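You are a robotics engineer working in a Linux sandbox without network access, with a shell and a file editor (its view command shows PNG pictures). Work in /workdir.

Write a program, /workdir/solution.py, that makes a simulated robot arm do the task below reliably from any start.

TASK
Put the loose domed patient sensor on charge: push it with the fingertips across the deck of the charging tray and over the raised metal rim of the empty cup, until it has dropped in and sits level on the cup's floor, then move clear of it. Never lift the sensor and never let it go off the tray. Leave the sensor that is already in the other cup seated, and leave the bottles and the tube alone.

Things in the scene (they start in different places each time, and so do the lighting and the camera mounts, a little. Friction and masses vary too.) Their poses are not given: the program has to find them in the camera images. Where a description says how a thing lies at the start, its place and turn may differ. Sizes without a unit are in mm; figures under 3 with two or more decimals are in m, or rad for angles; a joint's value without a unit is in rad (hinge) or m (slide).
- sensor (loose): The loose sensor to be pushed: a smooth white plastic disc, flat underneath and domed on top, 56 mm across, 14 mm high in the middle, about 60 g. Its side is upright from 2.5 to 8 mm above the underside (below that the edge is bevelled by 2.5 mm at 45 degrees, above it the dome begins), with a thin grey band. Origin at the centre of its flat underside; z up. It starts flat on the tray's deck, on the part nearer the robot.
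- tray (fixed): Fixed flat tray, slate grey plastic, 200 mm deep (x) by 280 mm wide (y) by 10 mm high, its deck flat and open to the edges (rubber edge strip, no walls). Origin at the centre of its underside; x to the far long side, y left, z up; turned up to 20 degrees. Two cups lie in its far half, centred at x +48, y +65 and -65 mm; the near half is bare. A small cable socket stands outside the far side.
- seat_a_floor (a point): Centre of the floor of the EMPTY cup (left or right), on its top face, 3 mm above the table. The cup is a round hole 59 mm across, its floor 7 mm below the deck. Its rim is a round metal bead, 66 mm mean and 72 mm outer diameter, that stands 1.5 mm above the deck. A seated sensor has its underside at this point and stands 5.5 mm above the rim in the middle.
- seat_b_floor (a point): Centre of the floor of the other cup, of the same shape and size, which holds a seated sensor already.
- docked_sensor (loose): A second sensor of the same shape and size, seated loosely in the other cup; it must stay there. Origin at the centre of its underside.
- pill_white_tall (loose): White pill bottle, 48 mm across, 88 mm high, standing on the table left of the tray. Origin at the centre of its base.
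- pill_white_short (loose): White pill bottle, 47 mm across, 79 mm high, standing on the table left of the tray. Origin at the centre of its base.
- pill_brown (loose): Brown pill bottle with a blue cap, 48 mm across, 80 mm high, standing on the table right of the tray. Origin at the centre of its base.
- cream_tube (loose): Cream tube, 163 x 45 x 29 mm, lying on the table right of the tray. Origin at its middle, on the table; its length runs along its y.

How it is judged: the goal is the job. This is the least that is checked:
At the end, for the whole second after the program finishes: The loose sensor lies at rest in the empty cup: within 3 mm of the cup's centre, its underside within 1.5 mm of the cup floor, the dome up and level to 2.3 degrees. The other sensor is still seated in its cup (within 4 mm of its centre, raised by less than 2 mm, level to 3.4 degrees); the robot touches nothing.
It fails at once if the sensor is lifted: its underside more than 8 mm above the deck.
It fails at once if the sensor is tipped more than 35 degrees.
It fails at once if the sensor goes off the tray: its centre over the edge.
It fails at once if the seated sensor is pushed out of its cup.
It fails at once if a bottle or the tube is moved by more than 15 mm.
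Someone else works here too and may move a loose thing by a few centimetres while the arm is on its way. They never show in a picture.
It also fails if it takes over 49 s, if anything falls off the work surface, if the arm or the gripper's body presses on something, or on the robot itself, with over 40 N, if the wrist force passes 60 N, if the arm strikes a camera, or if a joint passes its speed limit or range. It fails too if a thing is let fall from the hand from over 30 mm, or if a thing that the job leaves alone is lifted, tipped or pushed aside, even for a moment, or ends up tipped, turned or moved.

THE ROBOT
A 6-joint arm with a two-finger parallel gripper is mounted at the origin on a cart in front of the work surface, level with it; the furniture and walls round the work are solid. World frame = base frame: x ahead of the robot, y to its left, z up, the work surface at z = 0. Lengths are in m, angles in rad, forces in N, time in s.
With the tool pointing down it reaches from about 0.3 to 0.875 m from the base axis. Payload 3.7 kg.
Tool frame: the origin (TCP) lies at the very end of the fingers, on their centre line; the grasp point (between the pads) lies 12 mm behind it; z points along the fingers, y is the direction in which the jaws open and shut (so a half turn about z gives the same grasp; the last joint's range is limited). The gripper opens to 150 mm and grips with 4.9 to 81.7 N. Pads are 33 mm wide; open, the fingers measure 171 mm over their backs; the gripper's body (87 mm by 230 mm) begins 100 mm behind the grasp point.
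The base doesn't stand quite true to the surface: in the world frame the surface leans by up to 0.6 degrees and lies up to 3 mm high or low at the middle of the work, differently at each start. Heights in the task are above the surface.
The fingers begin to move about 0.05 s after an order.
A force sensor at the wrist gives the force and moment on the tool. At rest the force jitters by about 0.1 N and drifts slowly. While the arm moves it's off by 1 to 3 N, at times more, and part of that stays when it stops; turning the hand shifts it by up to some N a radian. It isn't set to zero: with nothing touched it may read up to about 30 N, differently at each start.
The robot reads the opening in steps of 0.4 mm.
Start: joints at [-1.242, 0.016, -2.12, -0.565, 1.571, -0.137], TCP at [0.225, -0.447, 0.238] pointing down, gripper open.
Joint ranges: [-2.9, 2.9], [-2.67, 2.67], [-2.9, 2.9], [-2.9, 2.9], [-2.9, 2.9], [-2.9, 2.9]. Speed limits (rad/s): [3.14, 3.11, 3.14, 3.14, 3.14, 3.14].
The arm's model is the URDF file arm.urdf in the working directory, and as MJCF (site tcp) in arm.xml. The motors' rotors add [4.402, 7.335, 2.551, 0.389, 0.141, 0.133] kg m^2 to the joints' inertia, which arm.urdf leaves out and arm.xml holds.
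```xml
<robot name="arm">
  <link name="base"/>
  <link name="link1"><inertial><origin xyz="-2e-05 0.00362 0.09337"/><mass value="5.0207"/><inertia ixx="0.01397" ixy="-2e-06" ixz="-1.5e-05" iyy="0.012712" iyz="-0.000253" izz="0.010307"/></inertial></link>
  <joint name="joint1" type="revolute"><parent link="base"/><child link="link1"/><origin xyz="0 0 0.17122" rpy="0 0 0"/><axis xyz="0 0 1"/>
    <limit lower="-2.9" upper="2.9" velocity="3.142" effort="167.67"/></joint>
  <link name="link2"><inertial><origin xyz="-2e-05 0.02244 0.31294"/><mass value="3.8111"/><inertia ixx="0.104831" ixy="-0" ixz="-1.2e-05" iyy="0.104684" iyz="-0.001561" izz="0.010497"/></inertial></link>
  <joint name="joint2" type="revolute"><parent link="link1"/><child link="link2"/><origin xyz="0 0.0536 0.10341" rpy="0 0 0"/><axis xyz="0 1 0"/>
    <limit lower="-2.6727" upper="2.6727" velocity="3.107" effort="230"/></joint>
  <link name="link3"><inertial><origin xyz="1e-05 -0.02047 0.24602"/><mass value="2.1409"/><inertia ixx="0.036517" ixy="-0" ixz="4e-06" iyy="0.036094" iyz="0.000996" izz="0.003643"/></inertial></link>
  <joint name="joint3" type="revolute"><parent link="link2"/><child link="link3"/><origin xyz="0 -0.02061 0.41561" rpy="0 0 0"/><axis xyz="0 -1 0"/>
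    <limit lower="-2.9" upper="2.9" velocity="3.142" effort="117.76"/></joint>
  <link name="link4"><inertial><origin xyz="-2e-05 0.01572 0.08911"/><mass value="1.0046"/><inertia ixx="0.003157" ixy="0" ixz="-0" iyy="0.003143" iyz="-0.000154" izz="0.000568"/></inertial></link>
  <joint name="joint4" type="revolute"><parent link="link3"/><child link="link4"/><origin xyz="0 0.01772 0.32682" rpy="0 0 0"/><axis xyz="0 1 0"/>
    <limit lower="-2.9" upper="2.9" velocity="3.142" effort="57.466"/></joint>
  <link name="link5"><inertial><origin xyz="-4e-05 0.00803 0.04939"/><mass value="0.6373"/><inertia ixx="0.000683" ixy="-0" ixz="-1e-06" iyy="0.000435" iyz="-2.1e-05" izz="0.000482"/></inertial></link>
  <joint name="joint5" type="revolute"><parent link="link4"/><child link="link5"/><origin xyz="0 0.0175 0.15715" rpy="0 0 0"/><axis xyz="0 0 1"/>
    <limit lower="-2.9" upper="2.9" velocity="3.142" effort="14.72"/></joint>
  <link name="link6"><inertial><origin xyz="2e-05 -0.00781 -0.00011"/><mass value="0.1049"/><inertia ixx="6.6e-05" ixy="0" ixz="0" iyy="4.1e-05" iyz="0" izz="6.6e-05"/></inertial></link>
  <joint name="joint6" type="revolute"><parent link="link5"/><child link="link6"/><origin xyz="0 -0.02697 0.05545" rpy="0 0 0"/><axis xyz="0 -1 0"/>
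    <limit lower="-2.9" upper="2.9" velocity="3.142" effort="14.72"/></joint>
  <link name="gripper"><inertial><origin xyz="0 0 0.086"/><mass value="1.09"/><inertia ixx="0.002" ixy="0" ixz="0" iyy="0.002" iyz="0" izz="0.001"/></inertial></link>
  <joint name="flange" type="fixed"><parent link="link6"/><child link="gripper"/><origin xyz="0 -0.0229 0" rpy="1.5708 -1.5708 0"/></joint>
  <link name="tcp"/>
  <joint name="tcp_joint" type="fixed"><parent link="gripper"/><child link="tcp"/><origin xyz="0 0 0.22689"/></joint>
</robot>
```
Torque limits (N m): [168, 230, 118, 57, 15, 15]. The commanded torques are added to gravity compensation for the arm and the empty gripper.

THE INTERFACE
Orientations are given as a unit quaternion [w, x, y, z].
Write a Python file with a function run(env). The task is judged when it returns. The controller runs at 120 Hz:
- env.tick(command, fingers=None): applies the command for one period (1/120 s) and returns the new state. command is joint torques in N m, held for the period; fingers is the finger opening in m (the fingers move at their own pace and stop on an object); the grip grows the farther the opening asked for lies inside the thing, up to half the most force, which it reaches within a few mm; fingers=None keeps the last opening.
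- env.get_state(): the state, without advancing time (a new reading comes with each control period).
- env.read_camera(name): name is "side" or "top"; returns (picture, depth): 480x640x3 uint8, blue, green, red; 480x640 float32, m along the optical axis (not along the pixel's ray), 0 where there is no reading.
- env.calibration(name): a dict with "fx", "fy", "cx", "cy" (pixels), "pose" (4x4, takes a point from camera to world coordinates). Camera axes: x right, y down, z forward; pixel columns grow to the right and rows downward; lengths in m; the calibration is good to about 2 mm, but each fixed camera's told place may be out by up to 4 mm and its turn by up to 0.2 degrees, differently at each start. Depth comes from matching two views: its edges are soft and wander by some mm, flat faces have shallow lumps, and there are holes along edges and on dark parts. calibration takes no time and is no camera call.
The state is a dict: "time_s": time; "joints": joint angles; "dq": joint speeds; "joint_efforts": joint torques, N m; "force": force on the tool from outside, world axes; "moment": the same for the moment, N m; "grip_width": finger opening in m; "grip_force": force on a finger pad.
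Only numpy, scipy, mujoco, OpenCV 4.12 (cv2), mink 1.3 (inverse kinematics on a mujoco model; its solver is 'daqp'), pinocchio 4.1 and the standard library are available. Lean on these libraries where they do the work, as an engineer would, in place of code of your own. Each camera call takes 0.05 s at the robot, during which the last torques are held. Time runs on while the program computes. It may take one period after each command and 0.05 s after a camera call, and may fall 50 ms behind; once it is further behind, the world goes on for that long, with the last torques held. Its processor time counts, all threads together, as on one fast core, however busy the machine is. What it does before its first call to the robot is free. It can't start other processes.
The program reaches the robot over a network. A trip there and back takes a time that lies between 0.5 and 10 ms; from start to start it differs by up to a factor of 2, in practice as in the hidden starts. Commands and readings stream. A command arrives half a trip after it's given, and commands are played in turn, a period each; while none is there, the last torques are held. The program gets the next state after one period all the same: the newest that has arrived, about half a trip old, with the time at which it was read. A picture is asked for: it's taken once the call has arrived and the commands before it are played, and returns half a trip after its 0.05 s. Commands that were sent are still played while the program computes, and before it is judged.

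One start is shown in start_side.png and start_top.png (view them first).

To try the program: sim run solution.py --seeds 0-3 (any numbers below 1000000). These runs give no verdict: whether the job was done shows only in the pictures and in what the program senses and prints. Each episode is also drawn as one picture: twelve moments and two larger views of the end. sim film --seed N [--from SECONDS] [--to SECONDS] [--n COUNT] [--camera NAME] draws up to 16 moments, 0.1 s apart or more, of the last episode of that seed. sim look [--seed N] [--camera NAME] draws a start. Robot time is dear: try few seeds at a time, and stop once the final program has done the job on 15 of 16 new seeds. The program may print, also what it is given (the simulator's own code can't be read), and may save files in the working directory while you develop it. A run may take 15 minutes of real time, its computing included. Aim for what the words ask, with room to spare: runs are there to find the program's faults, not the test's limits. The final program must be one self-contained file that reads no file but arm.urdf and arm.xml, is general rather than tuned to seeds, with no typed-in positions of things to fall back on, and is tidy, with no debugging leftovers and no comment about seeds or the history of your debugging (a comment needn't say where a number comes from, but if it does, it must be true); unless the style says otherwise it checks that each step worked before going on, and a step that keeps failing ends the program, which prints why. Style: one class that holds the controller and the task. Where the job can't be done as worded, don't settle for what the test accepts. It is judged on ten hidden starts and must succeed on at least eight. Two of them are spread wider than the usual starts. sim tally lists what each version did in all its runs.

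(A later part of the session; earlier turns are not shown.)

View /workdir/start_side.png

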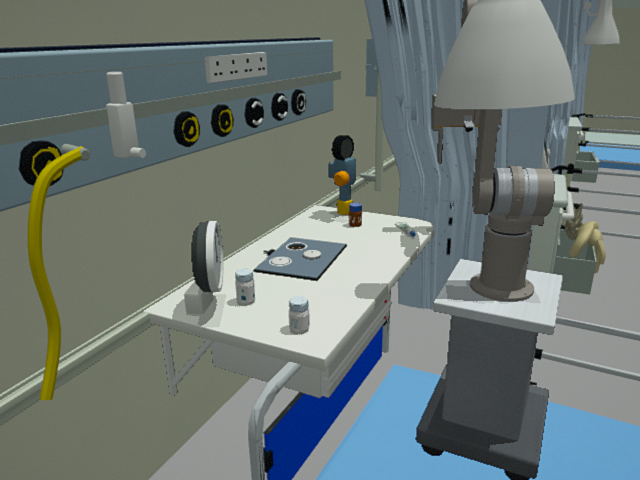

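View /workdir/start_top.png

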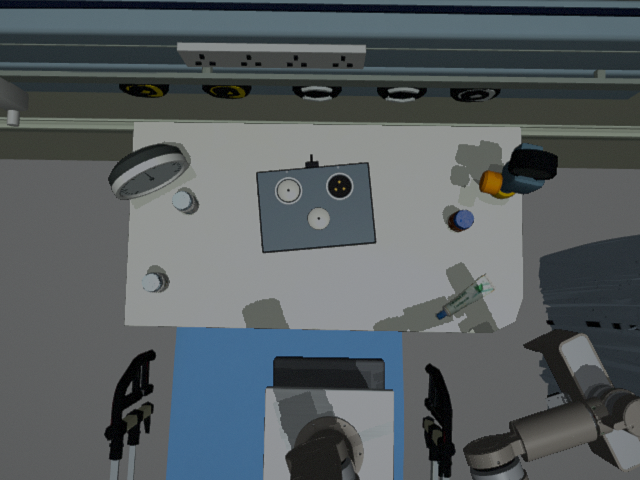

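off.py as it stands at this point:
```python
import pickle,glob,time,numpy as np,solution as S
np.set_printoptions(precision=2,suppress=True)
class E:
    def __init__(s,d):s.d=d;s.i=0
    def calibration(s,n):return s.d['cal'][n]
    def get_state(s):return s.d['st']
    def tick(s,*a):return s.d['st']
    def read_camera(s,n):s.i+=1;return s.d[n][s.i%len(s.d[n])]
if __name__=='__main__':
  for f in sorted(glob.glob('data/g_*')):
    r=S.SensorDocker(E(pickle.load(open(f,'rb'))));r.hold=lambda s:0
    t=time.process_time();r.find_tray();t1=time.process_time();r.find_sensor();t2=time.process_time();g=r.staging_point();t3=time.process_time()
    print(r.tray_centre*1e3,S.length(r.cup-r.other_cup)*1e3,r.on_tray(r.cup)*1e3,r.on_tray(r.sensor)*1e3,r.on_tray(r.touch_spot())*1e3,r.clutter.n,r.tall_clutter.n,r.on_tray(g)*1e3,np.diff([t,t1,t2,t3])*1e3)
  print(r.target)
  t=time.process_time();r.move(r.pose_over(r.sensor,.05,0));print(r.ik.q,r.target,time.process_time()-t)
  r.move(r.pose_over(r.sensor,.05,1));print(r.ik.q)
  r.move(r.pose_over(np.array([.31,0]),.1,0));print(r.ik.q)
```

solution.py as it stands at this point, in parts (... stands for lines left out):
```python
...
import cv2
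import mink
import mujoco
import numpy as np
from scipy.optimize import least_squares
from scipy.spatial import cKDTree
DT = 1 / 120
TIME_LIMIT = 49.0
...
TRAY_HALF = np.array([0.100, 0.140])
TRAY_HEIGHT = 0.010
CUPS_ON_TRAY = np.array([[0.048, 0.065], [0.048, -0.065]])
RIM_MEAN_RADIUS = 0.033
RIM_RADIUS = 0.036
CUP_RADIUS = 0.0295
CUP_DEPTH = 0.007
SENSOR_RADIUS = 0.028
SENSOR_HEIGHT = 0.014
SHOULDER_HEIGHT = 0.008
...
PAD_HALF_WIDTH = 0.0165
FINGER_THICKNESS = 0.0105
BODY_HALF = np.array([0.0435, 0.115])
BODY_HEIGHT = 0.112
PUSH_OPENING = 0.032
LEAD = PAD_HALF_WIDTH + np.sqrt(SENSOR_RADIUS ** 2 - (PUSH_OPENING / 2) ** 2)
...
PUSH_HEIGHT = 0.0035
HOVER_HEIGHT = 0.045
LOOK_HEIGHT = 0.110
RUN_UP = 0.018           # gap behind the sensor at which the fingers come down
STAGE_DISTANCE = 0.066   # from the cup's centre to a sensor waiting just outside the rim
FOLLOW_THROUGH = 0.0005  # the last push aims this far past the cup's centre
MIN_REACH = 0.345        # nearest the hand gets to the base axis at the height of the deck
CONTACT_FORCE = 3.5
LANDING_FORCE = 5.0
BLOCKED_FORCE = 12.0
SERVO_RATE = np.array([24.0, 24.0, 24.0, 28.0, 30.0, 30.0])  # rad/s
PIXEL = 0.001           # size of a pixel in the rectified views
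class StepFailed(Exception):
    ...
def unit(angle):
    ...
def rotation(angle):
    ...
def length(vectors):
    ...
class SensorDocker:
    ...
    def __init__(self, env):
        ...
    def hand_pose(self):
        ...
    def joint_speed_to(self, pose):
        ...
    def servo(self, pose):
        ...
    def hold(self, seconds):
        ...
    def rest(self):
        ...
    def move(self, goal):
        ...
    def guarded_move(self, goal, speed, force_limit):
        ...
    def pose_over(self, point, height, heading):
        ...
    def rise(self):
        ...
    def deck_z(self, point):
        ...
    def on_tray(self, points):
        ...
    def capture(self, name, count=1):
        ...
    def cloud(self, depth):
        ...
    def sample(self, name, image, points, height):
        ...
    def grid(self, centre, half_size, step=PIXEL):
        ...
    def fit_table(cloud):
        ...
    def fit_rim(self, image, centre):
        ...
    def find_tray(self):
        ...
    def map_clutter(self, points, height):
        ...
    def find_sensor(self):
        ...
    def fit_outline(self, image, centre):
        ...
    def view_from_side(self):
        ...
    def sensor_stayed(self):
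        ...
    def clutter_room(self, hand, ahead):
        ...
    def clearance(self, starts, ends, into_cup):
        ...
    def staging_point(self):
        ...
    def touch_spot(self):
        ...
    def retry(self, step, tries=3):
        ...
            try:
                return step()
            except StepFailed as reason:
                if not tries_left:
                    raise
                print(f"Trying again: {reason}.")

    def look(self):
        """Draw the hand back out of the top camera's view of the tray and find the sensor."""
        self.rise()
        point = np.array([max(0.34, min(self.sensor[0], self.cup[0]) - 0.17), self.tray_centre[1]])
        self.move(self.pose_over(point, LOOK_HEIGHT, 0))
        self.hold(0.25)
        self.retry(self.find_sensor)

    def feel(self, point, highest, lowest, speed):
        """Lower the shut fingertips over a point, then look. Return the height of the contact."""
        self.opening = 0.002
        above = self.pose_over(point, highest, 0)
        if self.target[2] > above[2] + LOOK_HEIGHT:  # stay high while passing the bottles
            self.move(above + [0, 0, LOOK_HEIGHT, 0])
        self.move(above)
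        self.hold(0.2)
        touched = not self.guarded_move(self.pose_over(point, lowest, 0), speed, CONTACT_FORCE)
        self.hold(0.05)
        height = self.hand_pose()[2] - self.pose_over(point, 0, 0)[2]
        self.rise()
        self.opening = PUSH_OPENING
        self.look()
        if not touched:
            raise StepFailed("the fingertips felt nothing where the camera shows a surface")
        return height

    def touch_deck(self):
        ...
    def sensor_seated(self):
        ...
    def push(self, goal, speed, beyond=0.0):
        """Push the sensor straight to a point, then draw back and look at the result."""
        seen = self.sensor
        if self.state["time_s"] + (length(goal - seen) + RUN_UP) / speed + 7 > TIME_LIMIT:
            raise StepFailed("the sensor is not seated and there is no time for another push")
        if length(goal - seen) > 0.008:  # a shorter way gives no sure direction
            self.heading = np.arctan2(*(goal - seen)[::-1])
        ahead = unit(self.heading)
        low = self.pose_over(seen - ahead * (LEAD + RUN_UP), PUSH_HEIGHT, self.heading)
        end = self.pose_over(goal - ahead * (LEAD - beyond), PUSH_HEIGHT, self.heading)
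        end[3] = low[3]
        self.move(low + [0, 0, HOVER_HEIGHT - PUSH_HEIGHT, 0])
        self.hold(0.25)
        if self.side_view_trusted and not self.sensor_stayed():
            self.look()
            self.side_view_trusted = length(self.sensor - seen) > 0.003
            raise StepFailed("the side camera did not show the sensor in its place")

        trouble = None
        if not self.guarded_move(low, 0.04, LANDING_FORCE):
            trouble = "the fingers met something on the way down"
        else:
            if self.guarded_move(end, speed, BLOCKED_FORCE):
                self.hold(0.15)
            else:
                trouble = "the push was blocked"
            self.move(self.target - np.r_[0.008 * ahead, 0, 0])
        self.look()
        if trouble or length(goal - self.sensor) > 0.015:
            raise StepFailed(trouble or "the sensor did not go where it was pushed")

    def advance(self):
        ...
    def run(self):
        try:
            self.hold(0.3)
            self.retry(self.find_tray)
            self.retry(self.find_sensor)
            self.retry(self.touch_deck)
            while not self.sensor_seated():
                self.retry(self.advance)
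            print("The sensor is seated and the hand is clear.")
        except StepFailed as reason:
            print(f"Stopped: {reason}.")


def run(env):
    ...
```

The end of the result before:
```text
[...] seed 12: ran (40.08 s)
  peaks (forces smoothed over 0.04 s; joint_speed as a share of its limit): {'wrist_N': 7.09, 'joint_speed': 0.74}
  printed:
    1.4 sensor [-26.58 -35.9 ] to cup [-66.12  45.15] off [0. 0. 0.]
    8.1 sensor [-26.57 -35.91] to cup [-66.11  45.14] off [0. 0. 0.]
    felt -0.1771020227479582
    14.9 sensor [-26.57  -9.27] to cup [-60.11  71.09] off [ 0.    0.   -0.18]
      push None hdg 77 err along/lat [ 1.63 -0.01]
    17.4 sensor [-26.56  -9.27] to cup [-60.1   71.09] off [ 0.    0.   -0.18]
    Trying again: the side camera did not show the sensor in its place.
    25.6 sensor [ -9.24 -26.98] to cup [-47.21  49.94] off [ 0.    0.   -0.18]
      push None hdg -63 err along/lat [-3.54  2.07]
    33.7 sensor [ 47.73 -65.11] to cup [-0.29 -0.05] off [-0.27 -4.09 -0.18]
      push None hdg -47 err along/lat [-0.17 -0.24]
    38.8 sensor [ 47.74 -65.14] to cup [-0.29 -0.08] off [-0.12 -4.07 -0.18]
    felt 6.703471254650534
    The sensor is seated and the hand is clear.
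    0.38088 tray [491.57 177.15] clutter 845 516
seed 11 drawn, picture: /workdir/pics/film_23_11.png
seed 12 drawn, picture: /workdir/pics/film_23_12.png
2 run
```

```bash
cd /workdir; python3 - <<'E'
s=open('solution.py').read()
def rep(a,b):
    global s
    assert s.count(a)==1,a
    s=s.replace(a,b)
rep('''        if self.state["time_s"] + (length(goal - seen) + RUN_UP) / speed + 7 > TIME_LIMIT:
            raise StepFailed("the sensor is not seated and there is no time for another push")
''','''        self.need_time((length(goal - seen) + RUN_UP) / speed + 7, "another push")
''')
rep('''        self.opening = 0.002
''','''        self.need_time((highest - lowest) / speed + 5, "a check by touch")
        self.opening = 0.002
''')
rep('''    def look(self):''','''    def need_time(self, seconds, purpose):
        if self.state["time_s"] + seconds > TIME_LIMIT:
            raise TimeoutError(f"there is no time left for {purpose}")

    def look(self):''')
rep('''            print("The sensor is seated and the hand is clear.")
        except StepFailed as''','''            print(f"The sensor is seated, {1000 * length(self.sensor - self.cup):.1f} mm from the "
                  "cup's centre, and the hand is clear.")
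        except (StepFailed, TimeoutError) as''')
open('solution.py','w').write(s)
E
cat solution.py; sim run solution.py --seeds 100-107
```

```text
"""Push the loose patient sensor across the charging tray into the empty cup.

The two fingertips, held a little apart, form a notch that centres the round sensor while it is
pushed. The deck's height is found by touch. The first push stops short of the rim; where the
camera then sees the sensor tells how far the camera is off, so the last push is aimed precisely.
Hand poses are [x, y, z, heading], with the tool pointing down.
"""
import cv2
import mink
import mujoco
import numpy as np
from scipy.optimize import least_squares
from scipy.spatial import cKDTree

DT = 1 / 120
TIME_LIMIT = 49.0

# The things, in m.
TRAY_HALF = np.array([0.100, 0.140])
TRAY_HEIGHT = 0.010
CUPS_ON_TRAY = np.array([[0.048, 0.065], [0.048, -0.065]])
RIM_MEAN_RADIUS = 0.033
RIM_RADIUS = 0.036
CUP_RADIUS = 0.0295
CUP_DEPTH = 0.007
SENSOR_RADIUS = 0.028
SENSOR_HEIGHT = 0.014
SHOULDER_HEIGHT = 0.008

# The hand. LEAD is how far the pushed sensor's centre runs ahead of the TCP.
PAD_HALF_WIDTH = 0.0165
FINGER_THICKNESS = 0.0105
BODY_HALF = np.array([0.0435, 0.115])
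BODY_HEIGHT = 0.112
PUSH_OPENING = 0.032
LEAD = PAD_HALF_WIDTH + np.sqrt(SENSOR_RADIUS ** 2 - (PUSH_OPENING / 2) ** 2)

# Heights of the fingertips above the deck.
PUSH_HEIGHT = 0.0035
HOVER_HEIGHT = 0.045
LOOK_HEIGHT = 0.110

RUN_UP = 0.018           # gap behind the sensor at which the fingers come down
STAGE_DISTANCE = 0.066   # from the cup's centre to a sensor waiting just outside the rim
FOLLOW_THROUGH = 0.0005  # the last push aims this far past the cup's centre
MIN_REACH = 0.345        # nearest the hand gets to the base axis at the height of the deck
CONTACT_FORCE = 3.5
LANDING_FORCE = 5.0
BLOCKED_FORCE = 12.0
SERVO_RATE = np.array([24.0, 24.0, 24.0, 28.0, 30.0, 30.0])  # rad/s
PIXEL = 0.001           # size of a pixel in the rectified views


class StepFailed(Exception):
    """A step of the task did not work; the message says why."""


def unit(angle):
    return np.array([np.cos(angle), np.sin(angle)])


def rotation(angle):
    return np.column_stack([unit(angle), unit(angle + np.pi / 2)])


def length(vectors):
    return np.linalg.norm(vectors, axis=-1)


class SensorDocker:
    """The arm's controller, the perception and the task."""

    def __init__(self, env):
        cv2.setNumThreads(1)
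        self.model = mujoco.MjModel.from_xml_path("arm.xml")
        self.model.opt.gravity[:] = 0  # the robot compensates gravity itself
        self.model.jnt_range[:] *= 0.99  # keeps the inverse kinematics off the joints' stops
        self.model.opt.disableflags |= mujoco.mjtDisableBit.mjDSBL_CONSTRAINT
        self.data = mujoco.MjData(self.model)
        self.ik = mink.Configuration(self.model)
        self.ik_limits = [mink.ConfigurationLimit(self.model)]
        self.ik_task = mink.FrameTask("tcp", "site", position_cost=1.0, orientation_cost=0.3)

        self.env = env
        self.cameras = {name: env.calibration(name) for name in ("top", "side")}
        self.state = env.get_state()
        self.ik.update(np.array(self.state["joints"]))
        self.target = self.hand_pose()
        self.ik.integrate_inplace(self.joint_speed_to(self.target), DT)
        self.speed_ref = np.zeros(6)
        self.steady_torque = np.zeros(6)
        self.error_sum = np.zeros(6)
        self.force = np.array(self.state["force"])
        self.opening = None

        self.deck_plane = None     # z = a x + b y + c, as the top camera sees it
        self.offset = np.zeros(3)  # from the top camera's coordinates to the arm's
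        self.aligned = False       # whether a push has measured the offset's x and y
        self.tray_centre = self.tray_axes = self.cup = self.other_cup = None
        self.clutter = self.tall_clutter = None  # what the fingers and the hand's body could hit
        self.sensor = self.side_view = None
        self.side_view_trusted = True  # until it raises a false alarm
        self.heading = 0.0         # direction of the latest push

    # ------------------------------------------------------------------ control

    def hand_pose(self):
        self.data.qpos[:] = self.state["joints"]
        mujoco.mj_kinematics(self.model, self.data)
        tcp = self.data.site("tcp")
        return np.r_[tcp.xpos, np.arctan2(tcp.xmat[3], tcp.xmat[0])]

    def joint_speed_to(self, pose):
        """The joint speeds that take the reference posture to a hand pose in one period."""
        down = mink.SO3.from_z_radians(pose[3]) @ mink.SO3.from_x_radians(np.pi)
        self.ik_task.set_target(mink.SE3.from_rotation_and_translation(down, pose[:3]))
        return mink.solve_ik(self.ik, [self.ik_task], DT, "daqp", damping=1e-9, limits=self.ik_limits)

    def servo(self, pose):
        """Track a hand pose for one period with computed-torque PID control."""
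        self.target = pose
        speed = self.joint_speed_to(pose)
        error = self.ik.q - self.speed_ref * DT - self.state["joints"]  # readings arrive late
        self.error_sum = np.clip(self.error_sum + error * DT, -0.002, 0.002)
        acceleration = ((speed - self.speed_ref) / DT
                        + 1.6 * SERVO_RATE * (self.speed_ref - self.state["dq"])
                        + SERVO_RATE ** 2 * (error + 5.0 * self.error_sum))
        self.data.qpos[:] = self.ik.q
        self.data.qvel[:] = speed
        self.data.qacc[:] = acceleration
        mujoco.mj_inverse(self.model, self.data)
        self.ik.integrate_inplace(speed, DT)
        self.speed_ref = speed
        self.state = self.env.tick(self.data.qfrc_inverse.copy(), self.opening)
        self.steady_torque += 0.15 * (self.data.qfrc_inverse - self.steady_torque)
        self.force += 0.4 * (self.state["force"] - self.force)

    def hold(self, seconds):
        for _ in range(round(seconds / DT)):
            self.servo(self.target)

    def rest(self):
        """Hold still, then leave a torque that is safe to keep during a picture or a computation."""
        self.hold(0.04)
        self.state = self.env.tick(self.steady_torque.copy())

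    def move(self, goal):
        """Move through free space on a straight, minimum-jerk path."""
        start, change = self.target, goal - self.target
        seconds = max(0.3, 2.1 * np.sqrt(length(change[:3])), 0.95 * abs(change[3]),
                      0.8 * np.sqrt(abs(change[3])))
        for s in np.linspace(0, 1, round(seconds / DT) + 1)[1:]:
            self.servo(start + change * s ** 3 * (10 - 15 * s + 6 * s ** 2))

    def guarded_move(self, goal, speed, force_limit):
        """Move straight at a steady speed. Return False if stopped by a contact force."""
        start, change = self.target, goal - self.target
        ramp = np.hanning(26)
        steps = np.convolve(np.ones(1 + int(length(change[:3]) / speed / DT)), ramp)
        unloaded = self.force.copy()
        for s in np.cumsum(steps) / steps.sum():
            self.servo(start + change * s)
            if length(self.force - unloaded) > force_limit:
                return False
        return True

    def pose_over(self, point, height, heading):
        """The hand pose at a height above a point of the deck that the top camera sees."""
        position = np.r_[point, self.deck_z(point) + height] + self.offset
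        neutral = np.arctan2(point[1], point[0])  # the last joint is near mid-range at this heading
        return np.r_[position, neutral + (heading - neutral + np.pi / 2) % np.pi - np.pi / 2]

    def rise(self):
        """Go straight up until the fingertips are clear of everything on the tray."""
        goal = self.target.copy()
        goal[2] = self.deck_z(goal[:2]) + self.offset[2] + HOVER_HEIGHT
        if goal[2] > self.target[2] + 0.002:
            self.move(goal)

    # --------------------------------------------------------------- perception

    def deck_z(self, point):
        return point @ self.deck_plane[:2] + self.deck_plane[2]

    def on_tray(self, points):
        """Points in the tray's frame."""
        return (points - self.tray_centre) @ self.tray_axes

    def capture(self, name, count=1):
        """Mean log brightness and mean depth. Red sets white apart best from the slate deck."""
        frames = []
        for _ in range(count):
            self.rest()
            frames.append(self.env.read_camera(name))
            self.state = self.env.get_state()
        self.rest()
        red = np.mean([picture[..., 2] for picture, _ in frames], axis=0, dtype=np.float32)
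        depths = np.array([depth for _, depth in frames])
        return np.log(red + 10), depths.sum(0) / np.maximum((depths > 0).sum(0), 1)

    def cloud(self, depth):
        """The world point of each pixel of the top camera."""
        c = self.cameras["top"]
        v, u = np.indices(depth.shape)
        points = np.dstack([(u - c["cx"]) / c["fx"] * depth, (v - c["cy"]) / c["fy"] * depth, depth])
        return cv2.transform(points, np.asarray(c["pose"])[:3])

    def sample(self, name, image, points, height):
        """An image's values at a 2D array of points that lie at a height above the deck."""
        c = self.cameras[name]
        world = np.dstack([points, self.deck_z(points) + height])
        seen = cv2.transform(world, np.linalg.inv(c["pose"])[:3])
        pixels = seen[..., :2] / seen[..., 2:] * [c["fx"], c["fy"]] + [c["cx"], c["cy"]]
        return cv2.remap(image, pixels.astype(np.float32), None, cv2.INTER_CUBIC)

    def grid(self, centre, half_size, step=PIXEL):
        """A 2D array of points round a centre, lined up with the tray."""
        nx, ny = np.round(np.broadcast_to(half_size, 2) / step).astype(int)
        return centre + np.dstack(np.mgrid[-nx:nx + 1, -ny:ny + 1]) * step @ self.tray_axes.T

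    @staticmethod
    def fit_table(cloud):
        """Plane through the depth points of the work surface."""
        points = cloud[::4, ::4].reshape(-1, 3)
        points = points[(points[:, 0] > 0.25) & (np.abs(points[:, 2]) < 0.025)]
        terms = np.c_[points[:, :2], np.ones(len(points))]
        plane = np.array([0, 0, np.median(points[:, 2])])
        for band in (0.008, 0.005, 0.004, 0.004):
            near = np.abs(terms @ plane - points[:, 2]) < band
            plane = np.linalg.lstsq(terms[near], points[near, 2], rcond=None)[0]
        return plane

    def fit_rim(self, image, centre):
        """Centre of the bright ring near a first guess."""
        rays = unit(np.linspace(0, 2 * np.pi, 60, endpoint=False)).T
        for reach, step in ((0.010, 0.001), (0.0012, 0.00015)):
            centres = self.grid(centre, reach, step).reshape(-1, 1, 2)
            inside, ring, outside = (
                self.sample("top", image, centres + rays * (RIM_MEAN_RADIUS + shift), 0.001)
                for shift in (-0.0045, 0, 0.0045))
            centre = centres[np.argmax((2 * ring - inside - outside).mean(1)), 0]
        return centre

    def find_tray(self):
        """Find the tray as a raised rectangle in the depth, then its two rims in the picture."""
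        image, depth = self.capture("top", 3)
        cloud = self.cloud(depth)
        self.deck_plane = self.fit_table(cloud) + [0, 0, TRAY_HEIGHT]
        self.rest()
        raw_height = (cloud[..., 2] - self.deck_z(cloud[..., :2])).astype(np.float32)
        height = cv2.medianBlur(raw_height, 5)
        sound = (depth > 0) & (np.abs(raw_height - height) < 0.010)
        raised = ((height > -TRAY_HEIGHT / 2) & (height < SHOULDER_HEIGHT)).astype(np.uint8)
        raised = cv2.morphologyEx(raised, cv2.MORPH_OPEN, np.ones((3, 3), np.uint8))
        for outline in cv2.findContours(raised, cv2.RETR_EXTERNAL, cv2.CHAIN_APPROX_SIMPLE)[0]:
            if cv2.contourArea(outline) < 4000:
                continue
            region = cv2.drawContours(np.zeros_like(raised), [outline], 0, 1, cv2.FILLED)
            region = cv2.morphologyEx(  # trims off the cable socket
                region, cv2.MORPH_OPEN, cv2.getStructuringElement(cv2.MORPH_ELLIPSE, (25, 25)))
            points = cloud[(region > 0) & sound][:, :2]
            centre, size, degrees = cv2.minAreaRect(points.astype(np.float32))
            if np.abs(np.sort(size) - 2 * TRAY_HALF).max() < 0.025:
                break
        else:
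            raise StepFailed("the top camera shows nothing of the tray's size")
        self.tray_centre = np.array(centre)
        self.tray_axes = rotation(np.radians((degrees + 45) % 90 - 45))

        cups = []
        for guess in self.tray_centre + CUPS_ON_TRAY @ self.tray_axes.T:
            self.rest()
            cups.append(self.fit_rim(np.exp(image), guess))
        across = cups[0] - cups[1]
        if abs(length(across) - length(CUPS_ON_TRAY[0] - CUPS_ON_TRAY[1])) > 0.003:
            raise StepFailed("the two rims were not found where the tray has them")
        self.tray_axes = rotation(np.arctan2(-across[0], across[1]))
        self.tray_centre = np.mean(cups - CUPS_ON_TRAY @ self.tray_axes.T, axis=0)
        shades = [np.median(self.sample("top", image, self.grid(cup, 0.016), 0)) for cup in cups]
        if abs(shades[0] - shades[1]) < 0.4:
            raise StepFailed("cannot tell which cup is empty")
        self.cup, self.other_cup = (cups[i] for i in np.argsort(shades))
        self.rest()
        self.map_clutter(cloud[sound][::7, :2], height[sound][::7])

    def map_clutter(self, points, height):
        """Note what stands round the tray."""
        beyond = (np.abs(self.on_tray(points)) - TRAY_HALF).max(-1)
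        near = (beyond > 0.010) & (beyond < 0.20) & (points[..., 0] > MIN_REACH) & (height < 0.40)
        self.clutter = cKDTree(points[near & (height > 0)])
        self.tall_clutter = cKDTree(points[near & (height > BODY_HEIGHT - 0.020)])

    def find_sensor(self):
        """Find the loose sensor: a bright disc with a dark dot on the top of its dome."""
        image, _ = self.capture("top", 2)
        margin = 33
        points = self.grid(self.tray_centre, TRAY_HALF + margin * PIXEL)
        view = self.sample("top", image, points, SENSOR_HEIGHT)
        radius = np.hypot(*np.mgrid[-margin:margin + 1, -margin:margin + 1]) * PIXEL
        disc = cv2.matchTemplate(view, (radius < SENSOR_RADIUS).astype(np.float32), cv2.TM_CCOEFF_NORMED)
        ring = cv2.circle(np.zeros((13, 13), np.uint8), (6, 6), 6, 1)
        inner = np.s_[margin:-margin, margin:-margin]
        dot = cv2.GaussianBlur(cv2.erode(view, ring) - view, None, 1.0)[inner]
        points = points[inner]
        likely = (dot > 0.1) & (disc > 0.25) & (length(points - self.other_cup) > RIM_RADIUS)
        if not likely.any():
            raise StepFailed("the loose sensor is not to be seen on the tray")
        self.rest()
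        self.sensor = self.fit_outline(image, points[likely][np.argmax((disc + dot)[likely])])
        self.side_view = self.view_from_side()

    def fit_outline(self, image, centre):
        """Centre of the circle through the sensor's bright-to-dark edge."""
        sunk = CUP_DEPTH if length(centre - self.cup) < 0.005 else 0
        rays = unit(np.linspace(0, 2 * np.pi, 72, endpoint=False)).T
        radii = SENSOR_RADIUS + np.linspace(-0.004, 0.004, 41)
        spokes = centre + rays[:, None] * radii[:, None]
        profiles = self.sample("top", np.exp(image), spokes, SHOULDER_HEIGHT - sunk)
        slopes = np.gradient(cv2.blur(profiles, (5, 1)), axis=1)
        edge = centre + rays * radii[slopes.argmin(1), None]
        fit = least_squares(lambda c: length(edge - c[:2]) - c[2], np.r_[centre, SENSOR_RADIUS],
                            loss="cauchy", f_scale=0.0005, x_scale=0.001, max_nfev=15)
        return fit.x[:2]

    def view_from_side(self):
        """The deck round the sensor from the side camera, which sees under the hand."""
        image, _ = self.capture("side")
        return self.sample("side", image, self.grid(self.sensor, 0.090, 2 * PIXEL), SHOULDER_HEIGHT)

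    def sensor_stayed(self):
        """Whether the sensor still lies where it was last seen."""
        trim = 27
        match = cv2.matchTemplate(self.view_from_side(), self.side_view[trim:-trim, trim:-trim],
                                  cv2.TM_CCOEFF_NORMED)
        _, best, _, place = cv2.minMaxLoc(match)
        return best > 0.6 and length(np.array(place) - trim) * 2 * PIXEL < 0.007

    # ----------------------------------------------------------------- planning

    def clutter_room(self, hand, ahead):
        """Room between the hand, down at the deck, and the things round the tray."""
        sideways = ahead @ rotation(np.pi / 2)
        body = np.array([hand + x * BODY_HALF[0] * ahead + y * BODY_HALF[1] * sideways
                         for x in (-1, 1) for y in (-1, -0.5, 0, 0.5, 1)])
        return np.minimum(self.clutter.query(hand, distance_upper_bound=0.1)[0] - 0.040,
                          self.tall_clutter.query(body, distance_upper_bound=0.1)[0].min(0) - 0.030)

    def clearance(self, starts, ends, into_cup):
        """For straight pushes, the least room left to the tray's edge, rims, clutter and base."""
        starts, ends = np.broadcast_arrays(starts, ends)
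        ahead = (ends - starts) / np.maximum(length(ends - starts), 1e-9)[..., None]
        first, last = starts - ahead * (LEAD + RUN_UP), ends - ahead * LEAD
        path = np.linspace(starts, ends, 12)[1:]
        sweep = np.linspace(first - ahead * PAD_HALF_WIDTH, last + ahead * PAD_HALF_WIDTH, 14)
        sideways = ahead @ rotation(np.pi / 2) * (PUSH_OPENING + FINGER_THICKNESS) / 2
        fingers = np.concatenate([sweep + sideways, sweep - sideways])
        room = [(TRAY_HALF - np.abs(self.on_tray(ends))).min(-1) - SENSOR_RADIUS,
                length(path - self.other_cup).min(0) - RIM_RADIUS - SENSOR_RADIUS,
                length(fingers - self.other_cup).min(0) - RIM_RADIUS - FINGER_THICKNESS / 2,
                self.clutter_room(first, ahead), self.clutter_room(last, ahead),
                length(first) - MIN_REACH]
        if not into_cup:
            touches_rim = length(path - self.cup).min(0) < STAGE_DISTANCE - 0.004
            room.append(np.where(touches_rim, -0.005, np.inf))
        return np.min(room, axis=0)

    def staging_point(self):
        """A point a good push away from the sensor, with a clear run from there into the cup."""
        rays = unit(np.radians(np.arange(0, 360, 4))).T
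        rings = STAGE_DISTANCE + np.array([0, 0.02, 0.05, 0.09])
        points = self.cup + np.concatenate([rays * ring for ring in rings])
        room = np.minimum(self.clearance(self.sensor, points, False),
                          self.clearance(points, self.cup, True))
        push = length(points - self.sensor)
        cost = (push + 1.5 * length(points - self.cup)
                + 20 * np.maximum(0.012 - room, 0) + 30 * np.maximum(0.028 - push, 0))
        best = np.argmin(cost)
        if room[best] < -0.012:
            raise StepFailed("there is no room to push the sensor towards the cup")
        return points[best]

    def touch_spot(self):
        """A bare spot on the deck near the cup, well away from the sensor and the clutter."""
        spots = self.grid(self.tray_centre, TRAY_HALF - 0.030, 0.010).reshape(-1, 2)
        spots = spots[np.minimum(length(spots - self.cup), length(spots - self.other_cup)) > 0.070]
        cost = (length(spots - self.cup) + 10 * np.maximum(0.10 - length(spots - self.sensor), 0)
                + 10 * np.maximum(0.04 - self.clutter_room(spots, unit(0)), 0))
        return spots[np.argmin(cost)]

    # --------------------------------------------------------------------- task

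    def retry(self, step, tries=3):
        for tries_left in reversed(range(tries)):
            try:
                return step()
            except StepFailed as reason:
                if not tries_left:
                    raise
                print(f"Trying again: {reason}.")

    def need_time(self, seconds, purpose):
        if self.state["time_s"] + seconds > TIME_LIMIT:
            raise TimeoutError(f"there is no time left for {purpose}")

    def look(self):
        """Draw the hand back out of the top camera's view of the tray and find the sensor."""
        self.rise()
        point = np.array([max(0.34, min(self.sensor[0], self.cup[0]) - 0.17), self.tray_centre[1]])
        self.move(self.pose_over(point, LOOK_HEIGHT, 0))
        self.hold(0.25)
        self.retry(self.find_sensor)

    def feel(self, point, highest, lowest, speed):
        """Lower the shut fingertips over a point, then look. Return the height of the contact."""
        self.need_time((highest - lowest) / speed + 5, "a check by touch")
        self.opening = 0.002
        above = self.pose_over(point, highest, 0)
        if self.target[2] > above[2] + LOOK_HEIGHT:  # stay high while passing the bottles
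            self.move(above + [0, 0, LOOK_HEIGHT, 0])
        self.move(above)
        self.hold(0.2)
        touched = not self.guarded_move(self.pose_over(point, lowest, 0), speed, CONTACT_FORCE)
        self.hold(0.05)
        height = self.hand_pose()[2] - self.pose_over(point, 0, 0)[2]
        self.rise()
        self.opening = PUSH_OPENING
        self.look()
        if not touched:
            raise StepFailed("the fingertips felt nothing where the camera shows a surface")
        return height

    def touch_deck(self):
        """Correct the camera's height of the deck by touch."""
        spot = self.touch_spot()
        error = self.feel(spot, 0.014, -0.014, 0.008)
        if error > 0.010 or length(self.sensor - spot) < 0.055:
            raise StepFailed("the fingertips may have touched the sensor instead of the deck")
        self.offset[2] += error

    def sensor_seated(self):
        """A sensor well inside the hole has dropped in; one near its wall is checked by touch."""
        gap = CUP_RADIUS - SENSOR_RADIUS - length(self.sensor - self.cup)
        if abs(gap) > 0.0004:
            return gap > 0
        dome = SENSOR_HEIGHT - CUP_DEPTH
        return self.feel(self.cup, dome + 0.008, dome - 0.004, 0.005) < dome + 0.0012

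    def push(self, goal, speed, beyond=0.0):
        """Push the sensor straight to a point, then draw back and look at the result."""
        seen = self.sensor
        self.need_time((length(goal - seen) + RUN_UP) / speed + 7, "another push")
        if length(goal - seen) > 0.008:  # a shorter way gives no sure direction
            self.heading = np.arctan2(*(goal - seen)[::-1])
        ahead = unit(self.heading)
        low = self.pose_over(seen - ahead * (LEAD + RUN_UP), PUSH_HEIGHT, self.heading)
        end = self.pose_over(goal - ahead * (LEAD - beyond), PUSH_HEIGHT, self.heading)
        end[3] = low[3]
        self.move(low + [0, 0, HOVER_HEIGHT - PUSH_HEIGHT, 0])
        self.hold(0.25)
        if self.side_view_trusted and not self.sensor_stayed():
            self.look()
            self.side_view_trusted = length(self.sensor - seen) > 0.003
            raise StepFailed("the side camera did not show the sensor in its place")

        trouble = None
        if not self.guarded_move(low, 0.04, LANDING_FORCE):
            trouble = "the fingers met something on the way down"
        else:
            if self.guarded_move(end, speed, BLOCKED_FORCE):
                self.hold(0.15)
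            else:
                trouble = "the push was blocked"
            self.move(self.target - np.r_[0.008 * ahead, 0, 0])
        self.look()
        if trouble or length(goal - self.sensor) > 0.015:
            raise StepFailed(trouble or "the sensor did not go where it was pushed")

    def advance(self):
        """Make the next push: up to the rim, which also aligns camera and arm, or into the cup."""
        on_rim = length(self.sensor - self.cup) < STAGE_DISTANCE - 0.010
        if on_rim or (self.aligned and self.clearance(self.sensor, self.cup, True) > 0):
            self.push(self.cup, 0.03, FOLLOW_THROUGH)
            self.offset[:2] += 0.5 * (self.cup - self.sensor)  # aims a repeat a little further
        else:
            goal = self.staging_point()
            self.push(goal, 0.05)
            self.offset[:2] += goal - self.sensor
            self.aligned = True

    def run(self):
        try:
            self.hold(0.3)
            self.retry(self.find_tray)
            self.retry(self.find_sensor)
            self.retry(self.touch_deck)
            while not self.sensor_seated():
                self.retry(self.advance)
            print(f"The sensor is seated, {1000 * length(self.sensor - self.cup):.1f} mm from the "
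                  "cup's centre, and the hand is clear.")
        except (StepFailed, TimeoutError) as reason:
            print(f"Stopped: {reason}.")


def run(env):
    SensorDocker(env).run()
seed 100: ran (29.69 s)
  peaks (forces smoothed over 0.04 s; joint_speed as a share of its limit): {'wrist_N': 8.73, 'joint_speed': 0.54}
  printed:
    Trying again: the side camera did not show the sensor in its place.
    The sensor is seated, 1.0 mm from the cup's centre, and the hand is clear.
seed 101: ran (23.44 s)
  peaks (forces smoothed over 0.04 s; joint_speed as a share of its limit): {'wrist_N': 6.54, 'joint_speed': 0.72}
  printed:
    The sensor is seated, 0.9 mm from the cup's centre, and the hand is clear.
seed 102: ran (24.16 s)
  peaks (forces smoothed over 0.04 s; joint_speed as a share of its limit): {'wrist_N': 7.74, 'joint_speed': 0.78}
  printed:
    The sensor is seated, 0.4 mm from the cup's centre, and the hand is clear.
seed 103: ran (23.26 s)
  peaks (forces smoothed over 0.04 s; joint_speed as a share of its limit): {'wrist_N': 6.94, 'joint_speed': 0.52}
  printed:
    The sensor is seated, 0.5 mm from the cup's centre, and the hand is clear.
seed 104: ran (23.51 s)
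  peaks (forces smoothed over 0.04 s; joint_speed as a share of its limit): {'wrist_N': 6.61, 'joint_speed': 0.56}
  printed:
    The sensor is seated, 0.2 mm from the cup's centre, and the hand is clear.
seed 105: ran (25.22 s)
  peaks (forces smoothed over 0.04 s; joint_speed as a share of its limit): {'wrist_N': 8.7, 'joint_speed': 0.8}
  printed:
    The sensor is seated, 0.4 mm from the cup's centre, and the hand is clear.
seed 106: ran (23.53 s)
  peaks (forces smoothed over 0.04 s; joint_speed as a share of its limit): {'wrist_N': 8.54, 'joint_speed': 0.58}
  printed:
    The sensor is seated, 0.8 mm from the cup's centre, and the hand is clear.
seed 107: ran (23.99 s)
  peaks (forces smoothed over 0.04 s; joint_speed as a share of its limit): {'wrist_N': 8.96, 'joint_speed': 0.68}
  printed:
    The sensor is seated, 0.2 mm from the cup's centre, and the hand is clear.
seed 100 drawn, picture: /workdir/pics/film_31_100.png
seed 101 drawn, picture: /workdir/pics/film_31_101.png
seed 102 drawn, picture: /workdir/pics/film_31_102.png
seed 103 drawn, picture: /workdir/pics/film_31_103.png
seed 104 drawn, picture: /workdir/pics/film_31_104.png
seed 105 drawn, picture: /workdir/pics/film_31_105.png
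seed 106 drawn, picture: /workdir/pics/film_31_106.png
seed 107 drawn, picture: /workdir/pics/film_31_107.png
8 run
```

```bash
cd /workdir; cat > sw.py <<'E'
from off import *
from scipy.spatial import cKDTree
import collections
d=pickle.load(open('data/g_0.38124.pkl','rb'));rng=np.random.default_rng(0)
class K(S.SensorDocker):
    def servo(s,p):
        s.target=p;v=s.joint_speed_to(p);s.ik.integrate_inplace(v,S.DT);s.v=np.maximum(s.v,abs(v));s.qm=np.maximum(s.qm,abs(s.ik.q));s.state=dict(s.state,time_s=s.state['time_s']+S.DT,joints=s.ik.q)
    def hold(s,t):s.state=dict(s.state,time_s=s.state['time_s']+t)
    def guarded_move(s,g,v,f):
        s.hold(S.length((g-s.target)[:3])/v+.2);k=s.v
        for p in np.linspace(s.target,g,20):s.servo(p)
        s.servo(g);s.v=k;return v>.01
    def find_sensor(s):s.sensor=s.nx;s.hold(.5)
    def sensor_stayed(s):return True
    def push(s,g,*a):s.nx=g;s.n+=1;super().push(g,*a)
V=[];Q=[];N=[];T=[]
for i in range(200):
    r=K(E(d));r.v=r.qm=np.zeros(6);r.n=0;r.deck_plane=np.array([0,0,.01]);r.tray_centre=rng.uniform([.48,-.19],[.63,.19]);r.tray_axes=S.rotation(rng.uniform(-.4,.4))
    r.cup,r.other_cup=rng.permutation(r.tray_centre+S.CUPS_ON_TRAY@r.tray_axes.T);p=rng.uniform([-.075,-.11],[-.017,.11]);r.nx=r.sensor=s0=r.tray_centre+r.tray_axes@p
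    r.clutter=r.tall_clutter=cKDTree(np.zeros((0,2)))
    try:
        r.feel(r.touch_spot(),.014,0,.008)
        while not r.sensor_seated():r.advance()
    except Exception as e:print(e,r.tray_centre,p*1e3,s0*1e3)
    if r.qm[2]>2.865:print('q3',r.qm[2],s0*1e3)
    V.append(r.v);Q.append(r.qm);N.append(r.n);T.append(r.state['time_s'])
print(np.max(V,0)/3.14,np.max(Q,0),collections.Counter(N),max(T))
E
OMP_NUM_THREADS=1 python3 sw.py; sim film --seed 100 --from 0 --to 15 --n 12 --camera top
```

```text
[0.66 0.45 0.42 0.52 0.   0.89] [1.24 0.86 2.85 1.99 1.57 1.86] Counter({2: 200}) 25.69373655719045
picture: /workdir/pics/part_0_100.png
```

View /workdir/pics/part_0_100.png

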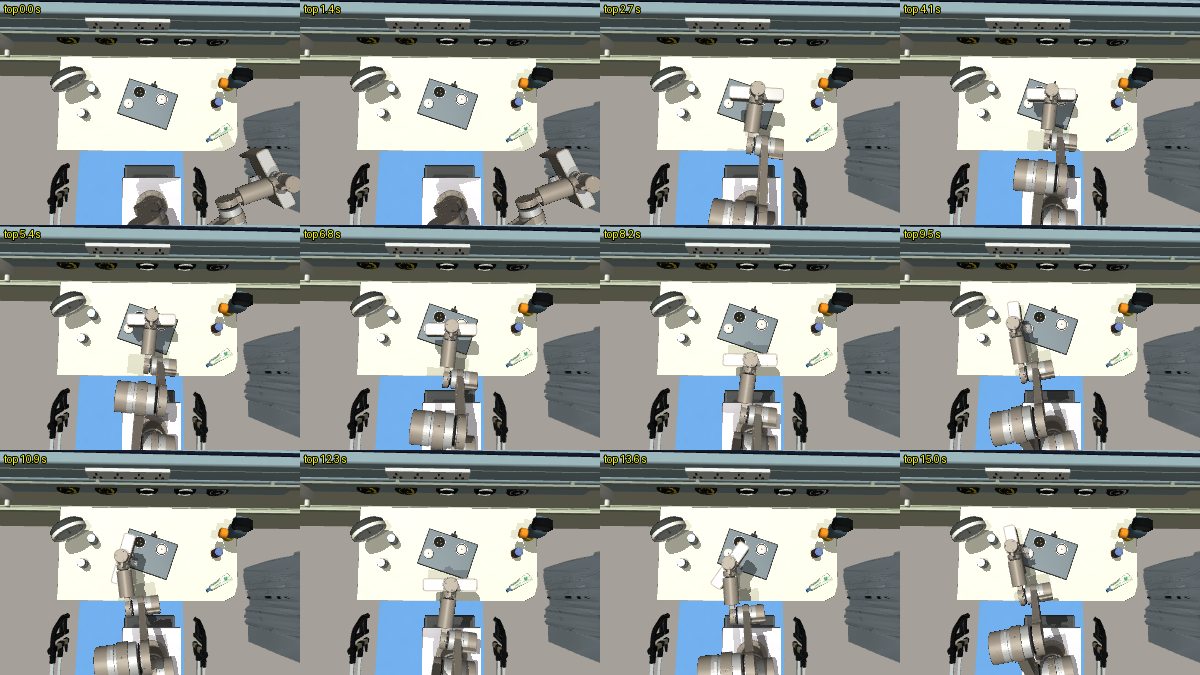

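```bash
cd /workdir; python3 - <<'E'
s=open('solution.py').read()
def rep(a,b):
    global s
    assert s.count(a)==1,a
    s=s.replace(a,b)
rep('''        seconds = max(0.3, 2.1 * np.sqrt(length(change[:3])), 0.95 * abs(change[3]),
                      0.8 * np.sqrt(abs(change[3])))
''','''        wrist_turn = abs(change[3] - np.arctan2(goal[1], goal[0]) + np.arctan2(start[1], start[0]))
        seconds = max(0.3, 2.1 * np.sqrt(length(change[:3])), wrist_turn, 0.8 * np.sqrt(wrist_turn))
''')
rep("speed + 7,","speed + 8,")
rep("PIXEL = 0.001           #","PIXEL = 0.001            #")
open('solution.py','w').write(s)
E
OMP_NUM_THREADS=1 python3 sw.py; sim run solution.py --seeds 200-207 | grep -v drawn
```

```text
[0.66 0.45 0.42 0.52 0.   0.64] [1.24 0.86 2.85 1.99 1.57 1.86] Counter({2: 200}) 26.184149620251976
seed 200: ran (25.02 s)
  peaks (forces smoothed over 0.04 s; joint_speed as a share of its limit): {'wrist_N': 5.95, 'joint_speed': 0.64}
  printed:
    The sensor is seated, 0.6 mm from the cup's centre, and the hand is clear.
seed 201: ran (25.49 s)
  peaks (forces smoothed over 0.04 s; joint_speed as a share of its limit): {'wrist_N': 8.13, 'joint_speed': 0.57}
  printed:
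    The sensor is seated, 0.7 mm from the cup's centre, and the hand is clear.
seed 202: ran (23.82 s)
  peaks (forces smoothed over 0.04 s; joint_speed as a share of its limit): {'wrist_N': 7.08, 'joint_speed': 0.62}
  printed:
    The sensor is seated, 0.6 mm from the cup's centre, and the hand is clear.
seed 203: ran (23.57 s)
  peaks (forces smoothed over 0.04 s; joint_speed as a share of its limit): {'wrist_N': 5.8, 'joint_speed': 0.49}
  printed:
    The sensor is seated, 0.4 mm from the cup's centre, and the hand is clear.
seed 204: ran (23.75 s)
  peaks (forces smoothed over 0.04 s; joint_speed as a share of its limit): {'wrist_N': 7.29, 'joint_speed': 0.65}
  printed:
    The sensor is seated, 1.1 mm from the cup's centre, and the hand is clear.
seed 205: ran (23.72 s)
  peaks (forces smoothed over 0.04 s; joint_speed as a share of its limit): {'wrist_N': 6.95, 'joint_speed': 0.57}
  printed:
    The sensor is seated, 0.4 mm from the cup's centre, and the hand is clear.
seed 206: ran (24.99 s)
  peaks (forces smoothed over 0.04 s; joint_speed as a share of its limit): {'wrist_N': 6.13, 'joint_speed': 0.64}
  printed:
    The sensor is seated, 1.1 mm from the cup's centre, and the hand is clear.
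seed 207: ran (24.12 s)
  peaks (forces smoothed over 0.04 s; joint_speed as a share of its limit): {'wrist_N': 7.5, 'joint_speed': 0.62}
  printed:
    The sensor is seated, 0.9 mm from the cup's centre, and the hand is clear.
8 run
```

```bash
cd /workdir; sim run solution.py --seeds 208-215 | grep -v drawn; python3 - <<'E'
import cv2,glob,numpy as np
R=[cv2.putText(cv2.imread(glob.glob(f'pics/film_*_{k}.png')[0])[770:1000,90:530].copy(),str(k),(0,15),0,.6,(0,0,255),2) for k in range(200,216)]
cv2.imwrite('v.png',np.vstack([np.hstack(R[i:i+4]) for i in range(0,16,4)]))
E
sim tally
```

View /workdir/v.png

```text
seed 208: ran (22.66 s)
  peaks (forces smoothed over 0.04 s; joint_speed as a share of its limit): {'wrist_N': 7.51, 'joint_speed': 0.57}
  printed:
    The sensor is seated, 0.2 mm from the cup's centre, and the hand is clear.
seed 209: ran (24.12 s)
  peaks (forces smoothed over 0.04 s; joint_speed as a share of its limit): {'wrist_N': 8.55, 'joint_speed': 0.54}
  printed:
    Trying again: the top camera shows nothing of the tray's size.
    The sensor is seated, 1.0 mm from the cup's centre, and the hand is clear.
seed 210: ran (24.83 s)
  peaks (forces smoothed over 0.04 s; joint_speed as a share of its limit): {'wrist_N': 7.78, 'joint_speed': 0.63}
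  printed:
    The sensor is seated, 0.5 mm from the cup's centre, and the hand is clear.
seed 211: ran (28.07 s)
  peaks (forces smoothed over 0.04 s; joint_speed as a share of its limit): {'wrist_N': 7.22, 'joint_speed': 0.57}
  printed:
    The sensor is seated, 1.1 mm from the cup's centre, and the hand is clear.
seed 212: ran (28.8 s)
  peaks (forces smoothed over 0.04 s; joint_speed as a share of its limit): {'wrist_N': 6.29, 'joint_speed': 0.62}
  printed:
    Trying again: the side camera did not show the sensor in its place.
    The sensor is seated, 0.1 mm from the cup's centre, and the hand is clear.
seed 213: ran (24.64 s)
  peaks (forces smoothed over 0.04 s; joint_speed as a share of its limit): {'wrist_N': 7.98, 'joint_speed': 0.62}
  printed:
    The sensor is seated, 0.7 mm from the cup's centre, and the hand is clear.
seed 214: ran (25.16 s)
  peaks (forces smoothed over 0.04 s; joint_speed as a share of its limit): {'wrist_N': 7.54, 'joint_speed': 0.43}
  printed:
    The sensor is seated, 0.5 mm from the cup's centre, and the hand is clear.
seed 215: ran (25.61 s)
  peaks (forces smoothed over 0.04 s; joint_speed as a share of its limit): {'wrist_N': 7.18, 'joint_speed': 0.57}
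  printed:
    The sensor is seated, 1.1 mm from the cup's centre, and the hand is clear.
8 run
version 1, grab.py: 7 runs, on seeds 0-5,11; peak wrist force 0 N, highest fall 0 mm, largest shift of a thing to be left alone 0 mm
version 2, dev.py: 1 runs, on seeds 0; peak wrist force 5 N, highest fall 0 mm, largest shift of a thing to be left alone 0 mm
version 3, dev.py: 1 runs, on seeds 0; peak wrist force 12 N, highest fall 0 mm, largest shift of a thing to be left alone 0 mm
version 4, dev.py: 6 runs, on seeds 1-6; peak wrist force 8 N, highest fall 0 mm, largest shift of a thing to be left alone 0 mm
version 5, dev.py: 2 runs, on seeds 6-7; peak wrist force 8 N, highest fall 0 mm, largest shift of a thing to be left alone 0 mm
version 6, dev.py: 4 runs, on seeds 8-11; peak wrist force 8 N, highest fall 0 mm, largest shift of a thing to be left alone 0 mm
version 7, dev.py: 2 runs, on seeds 11-12; peak wrist force 7 N, highest fall 1 mm, largest shift of a thing to be left alone 0 mm
version 8, solution.py: 8 runs, on seeds 100-107; peak wrist force 9 N, highest fall 1 mm, largest shift of a thing to be left alone 0 mm
version 9, solution.py as it stands: 16 runs, on seeds 200-215; peak wrist force 9 N, highest fall 1 mm, largest shift of a thing to be left alone 0 mm
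```

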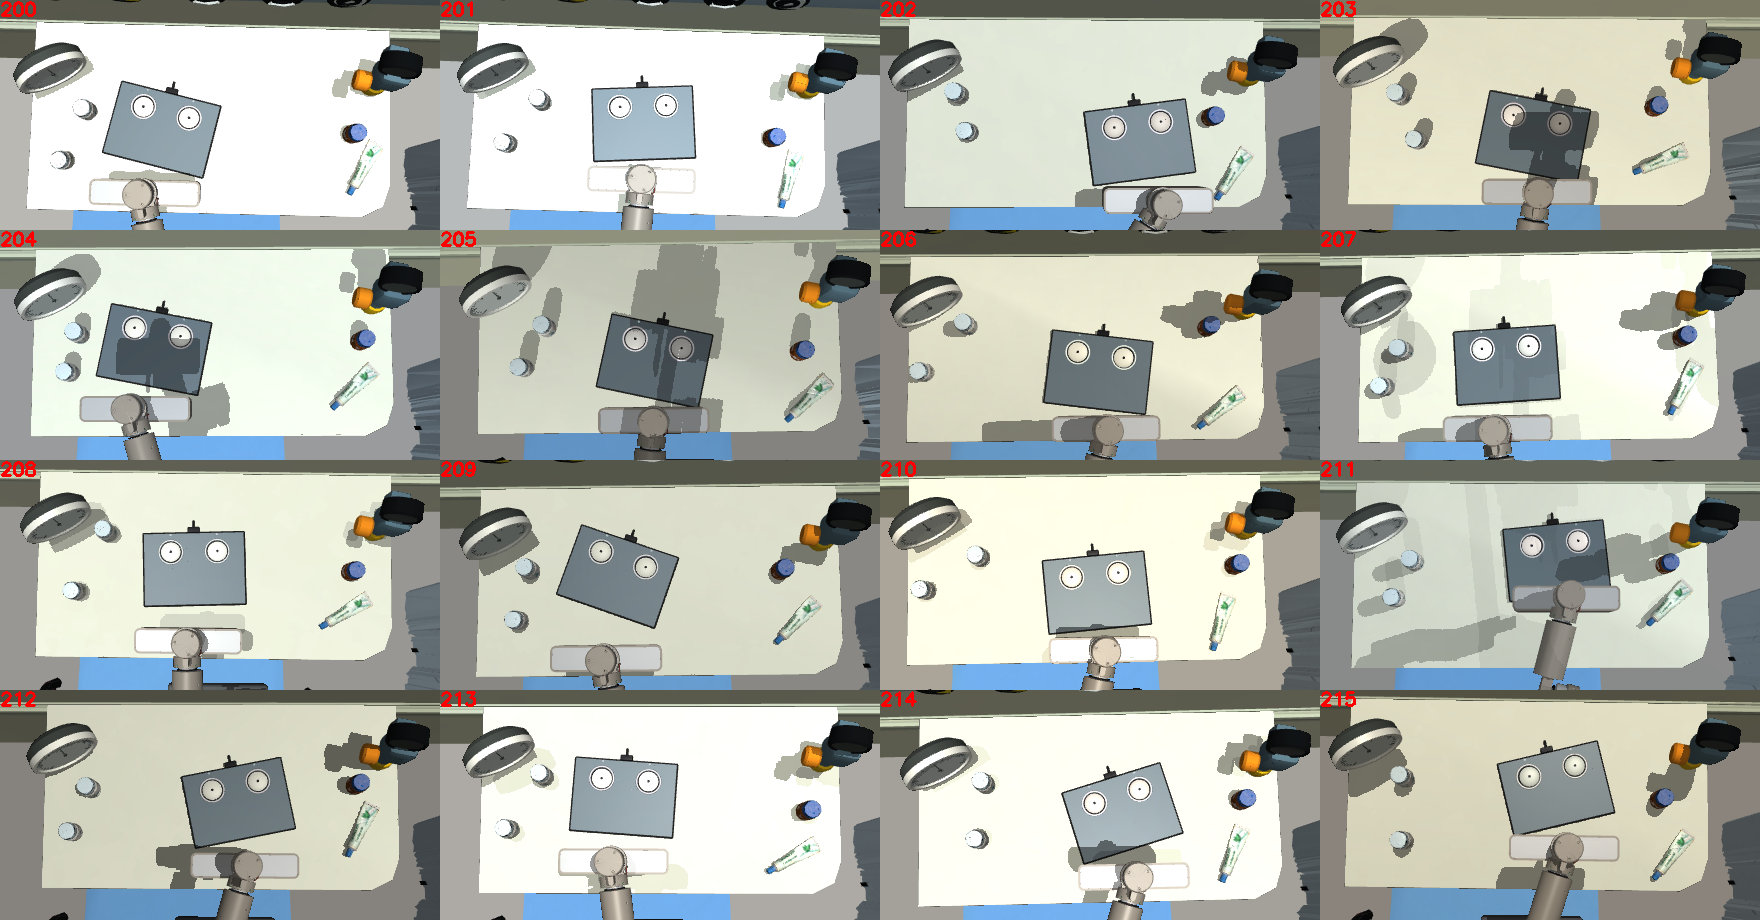

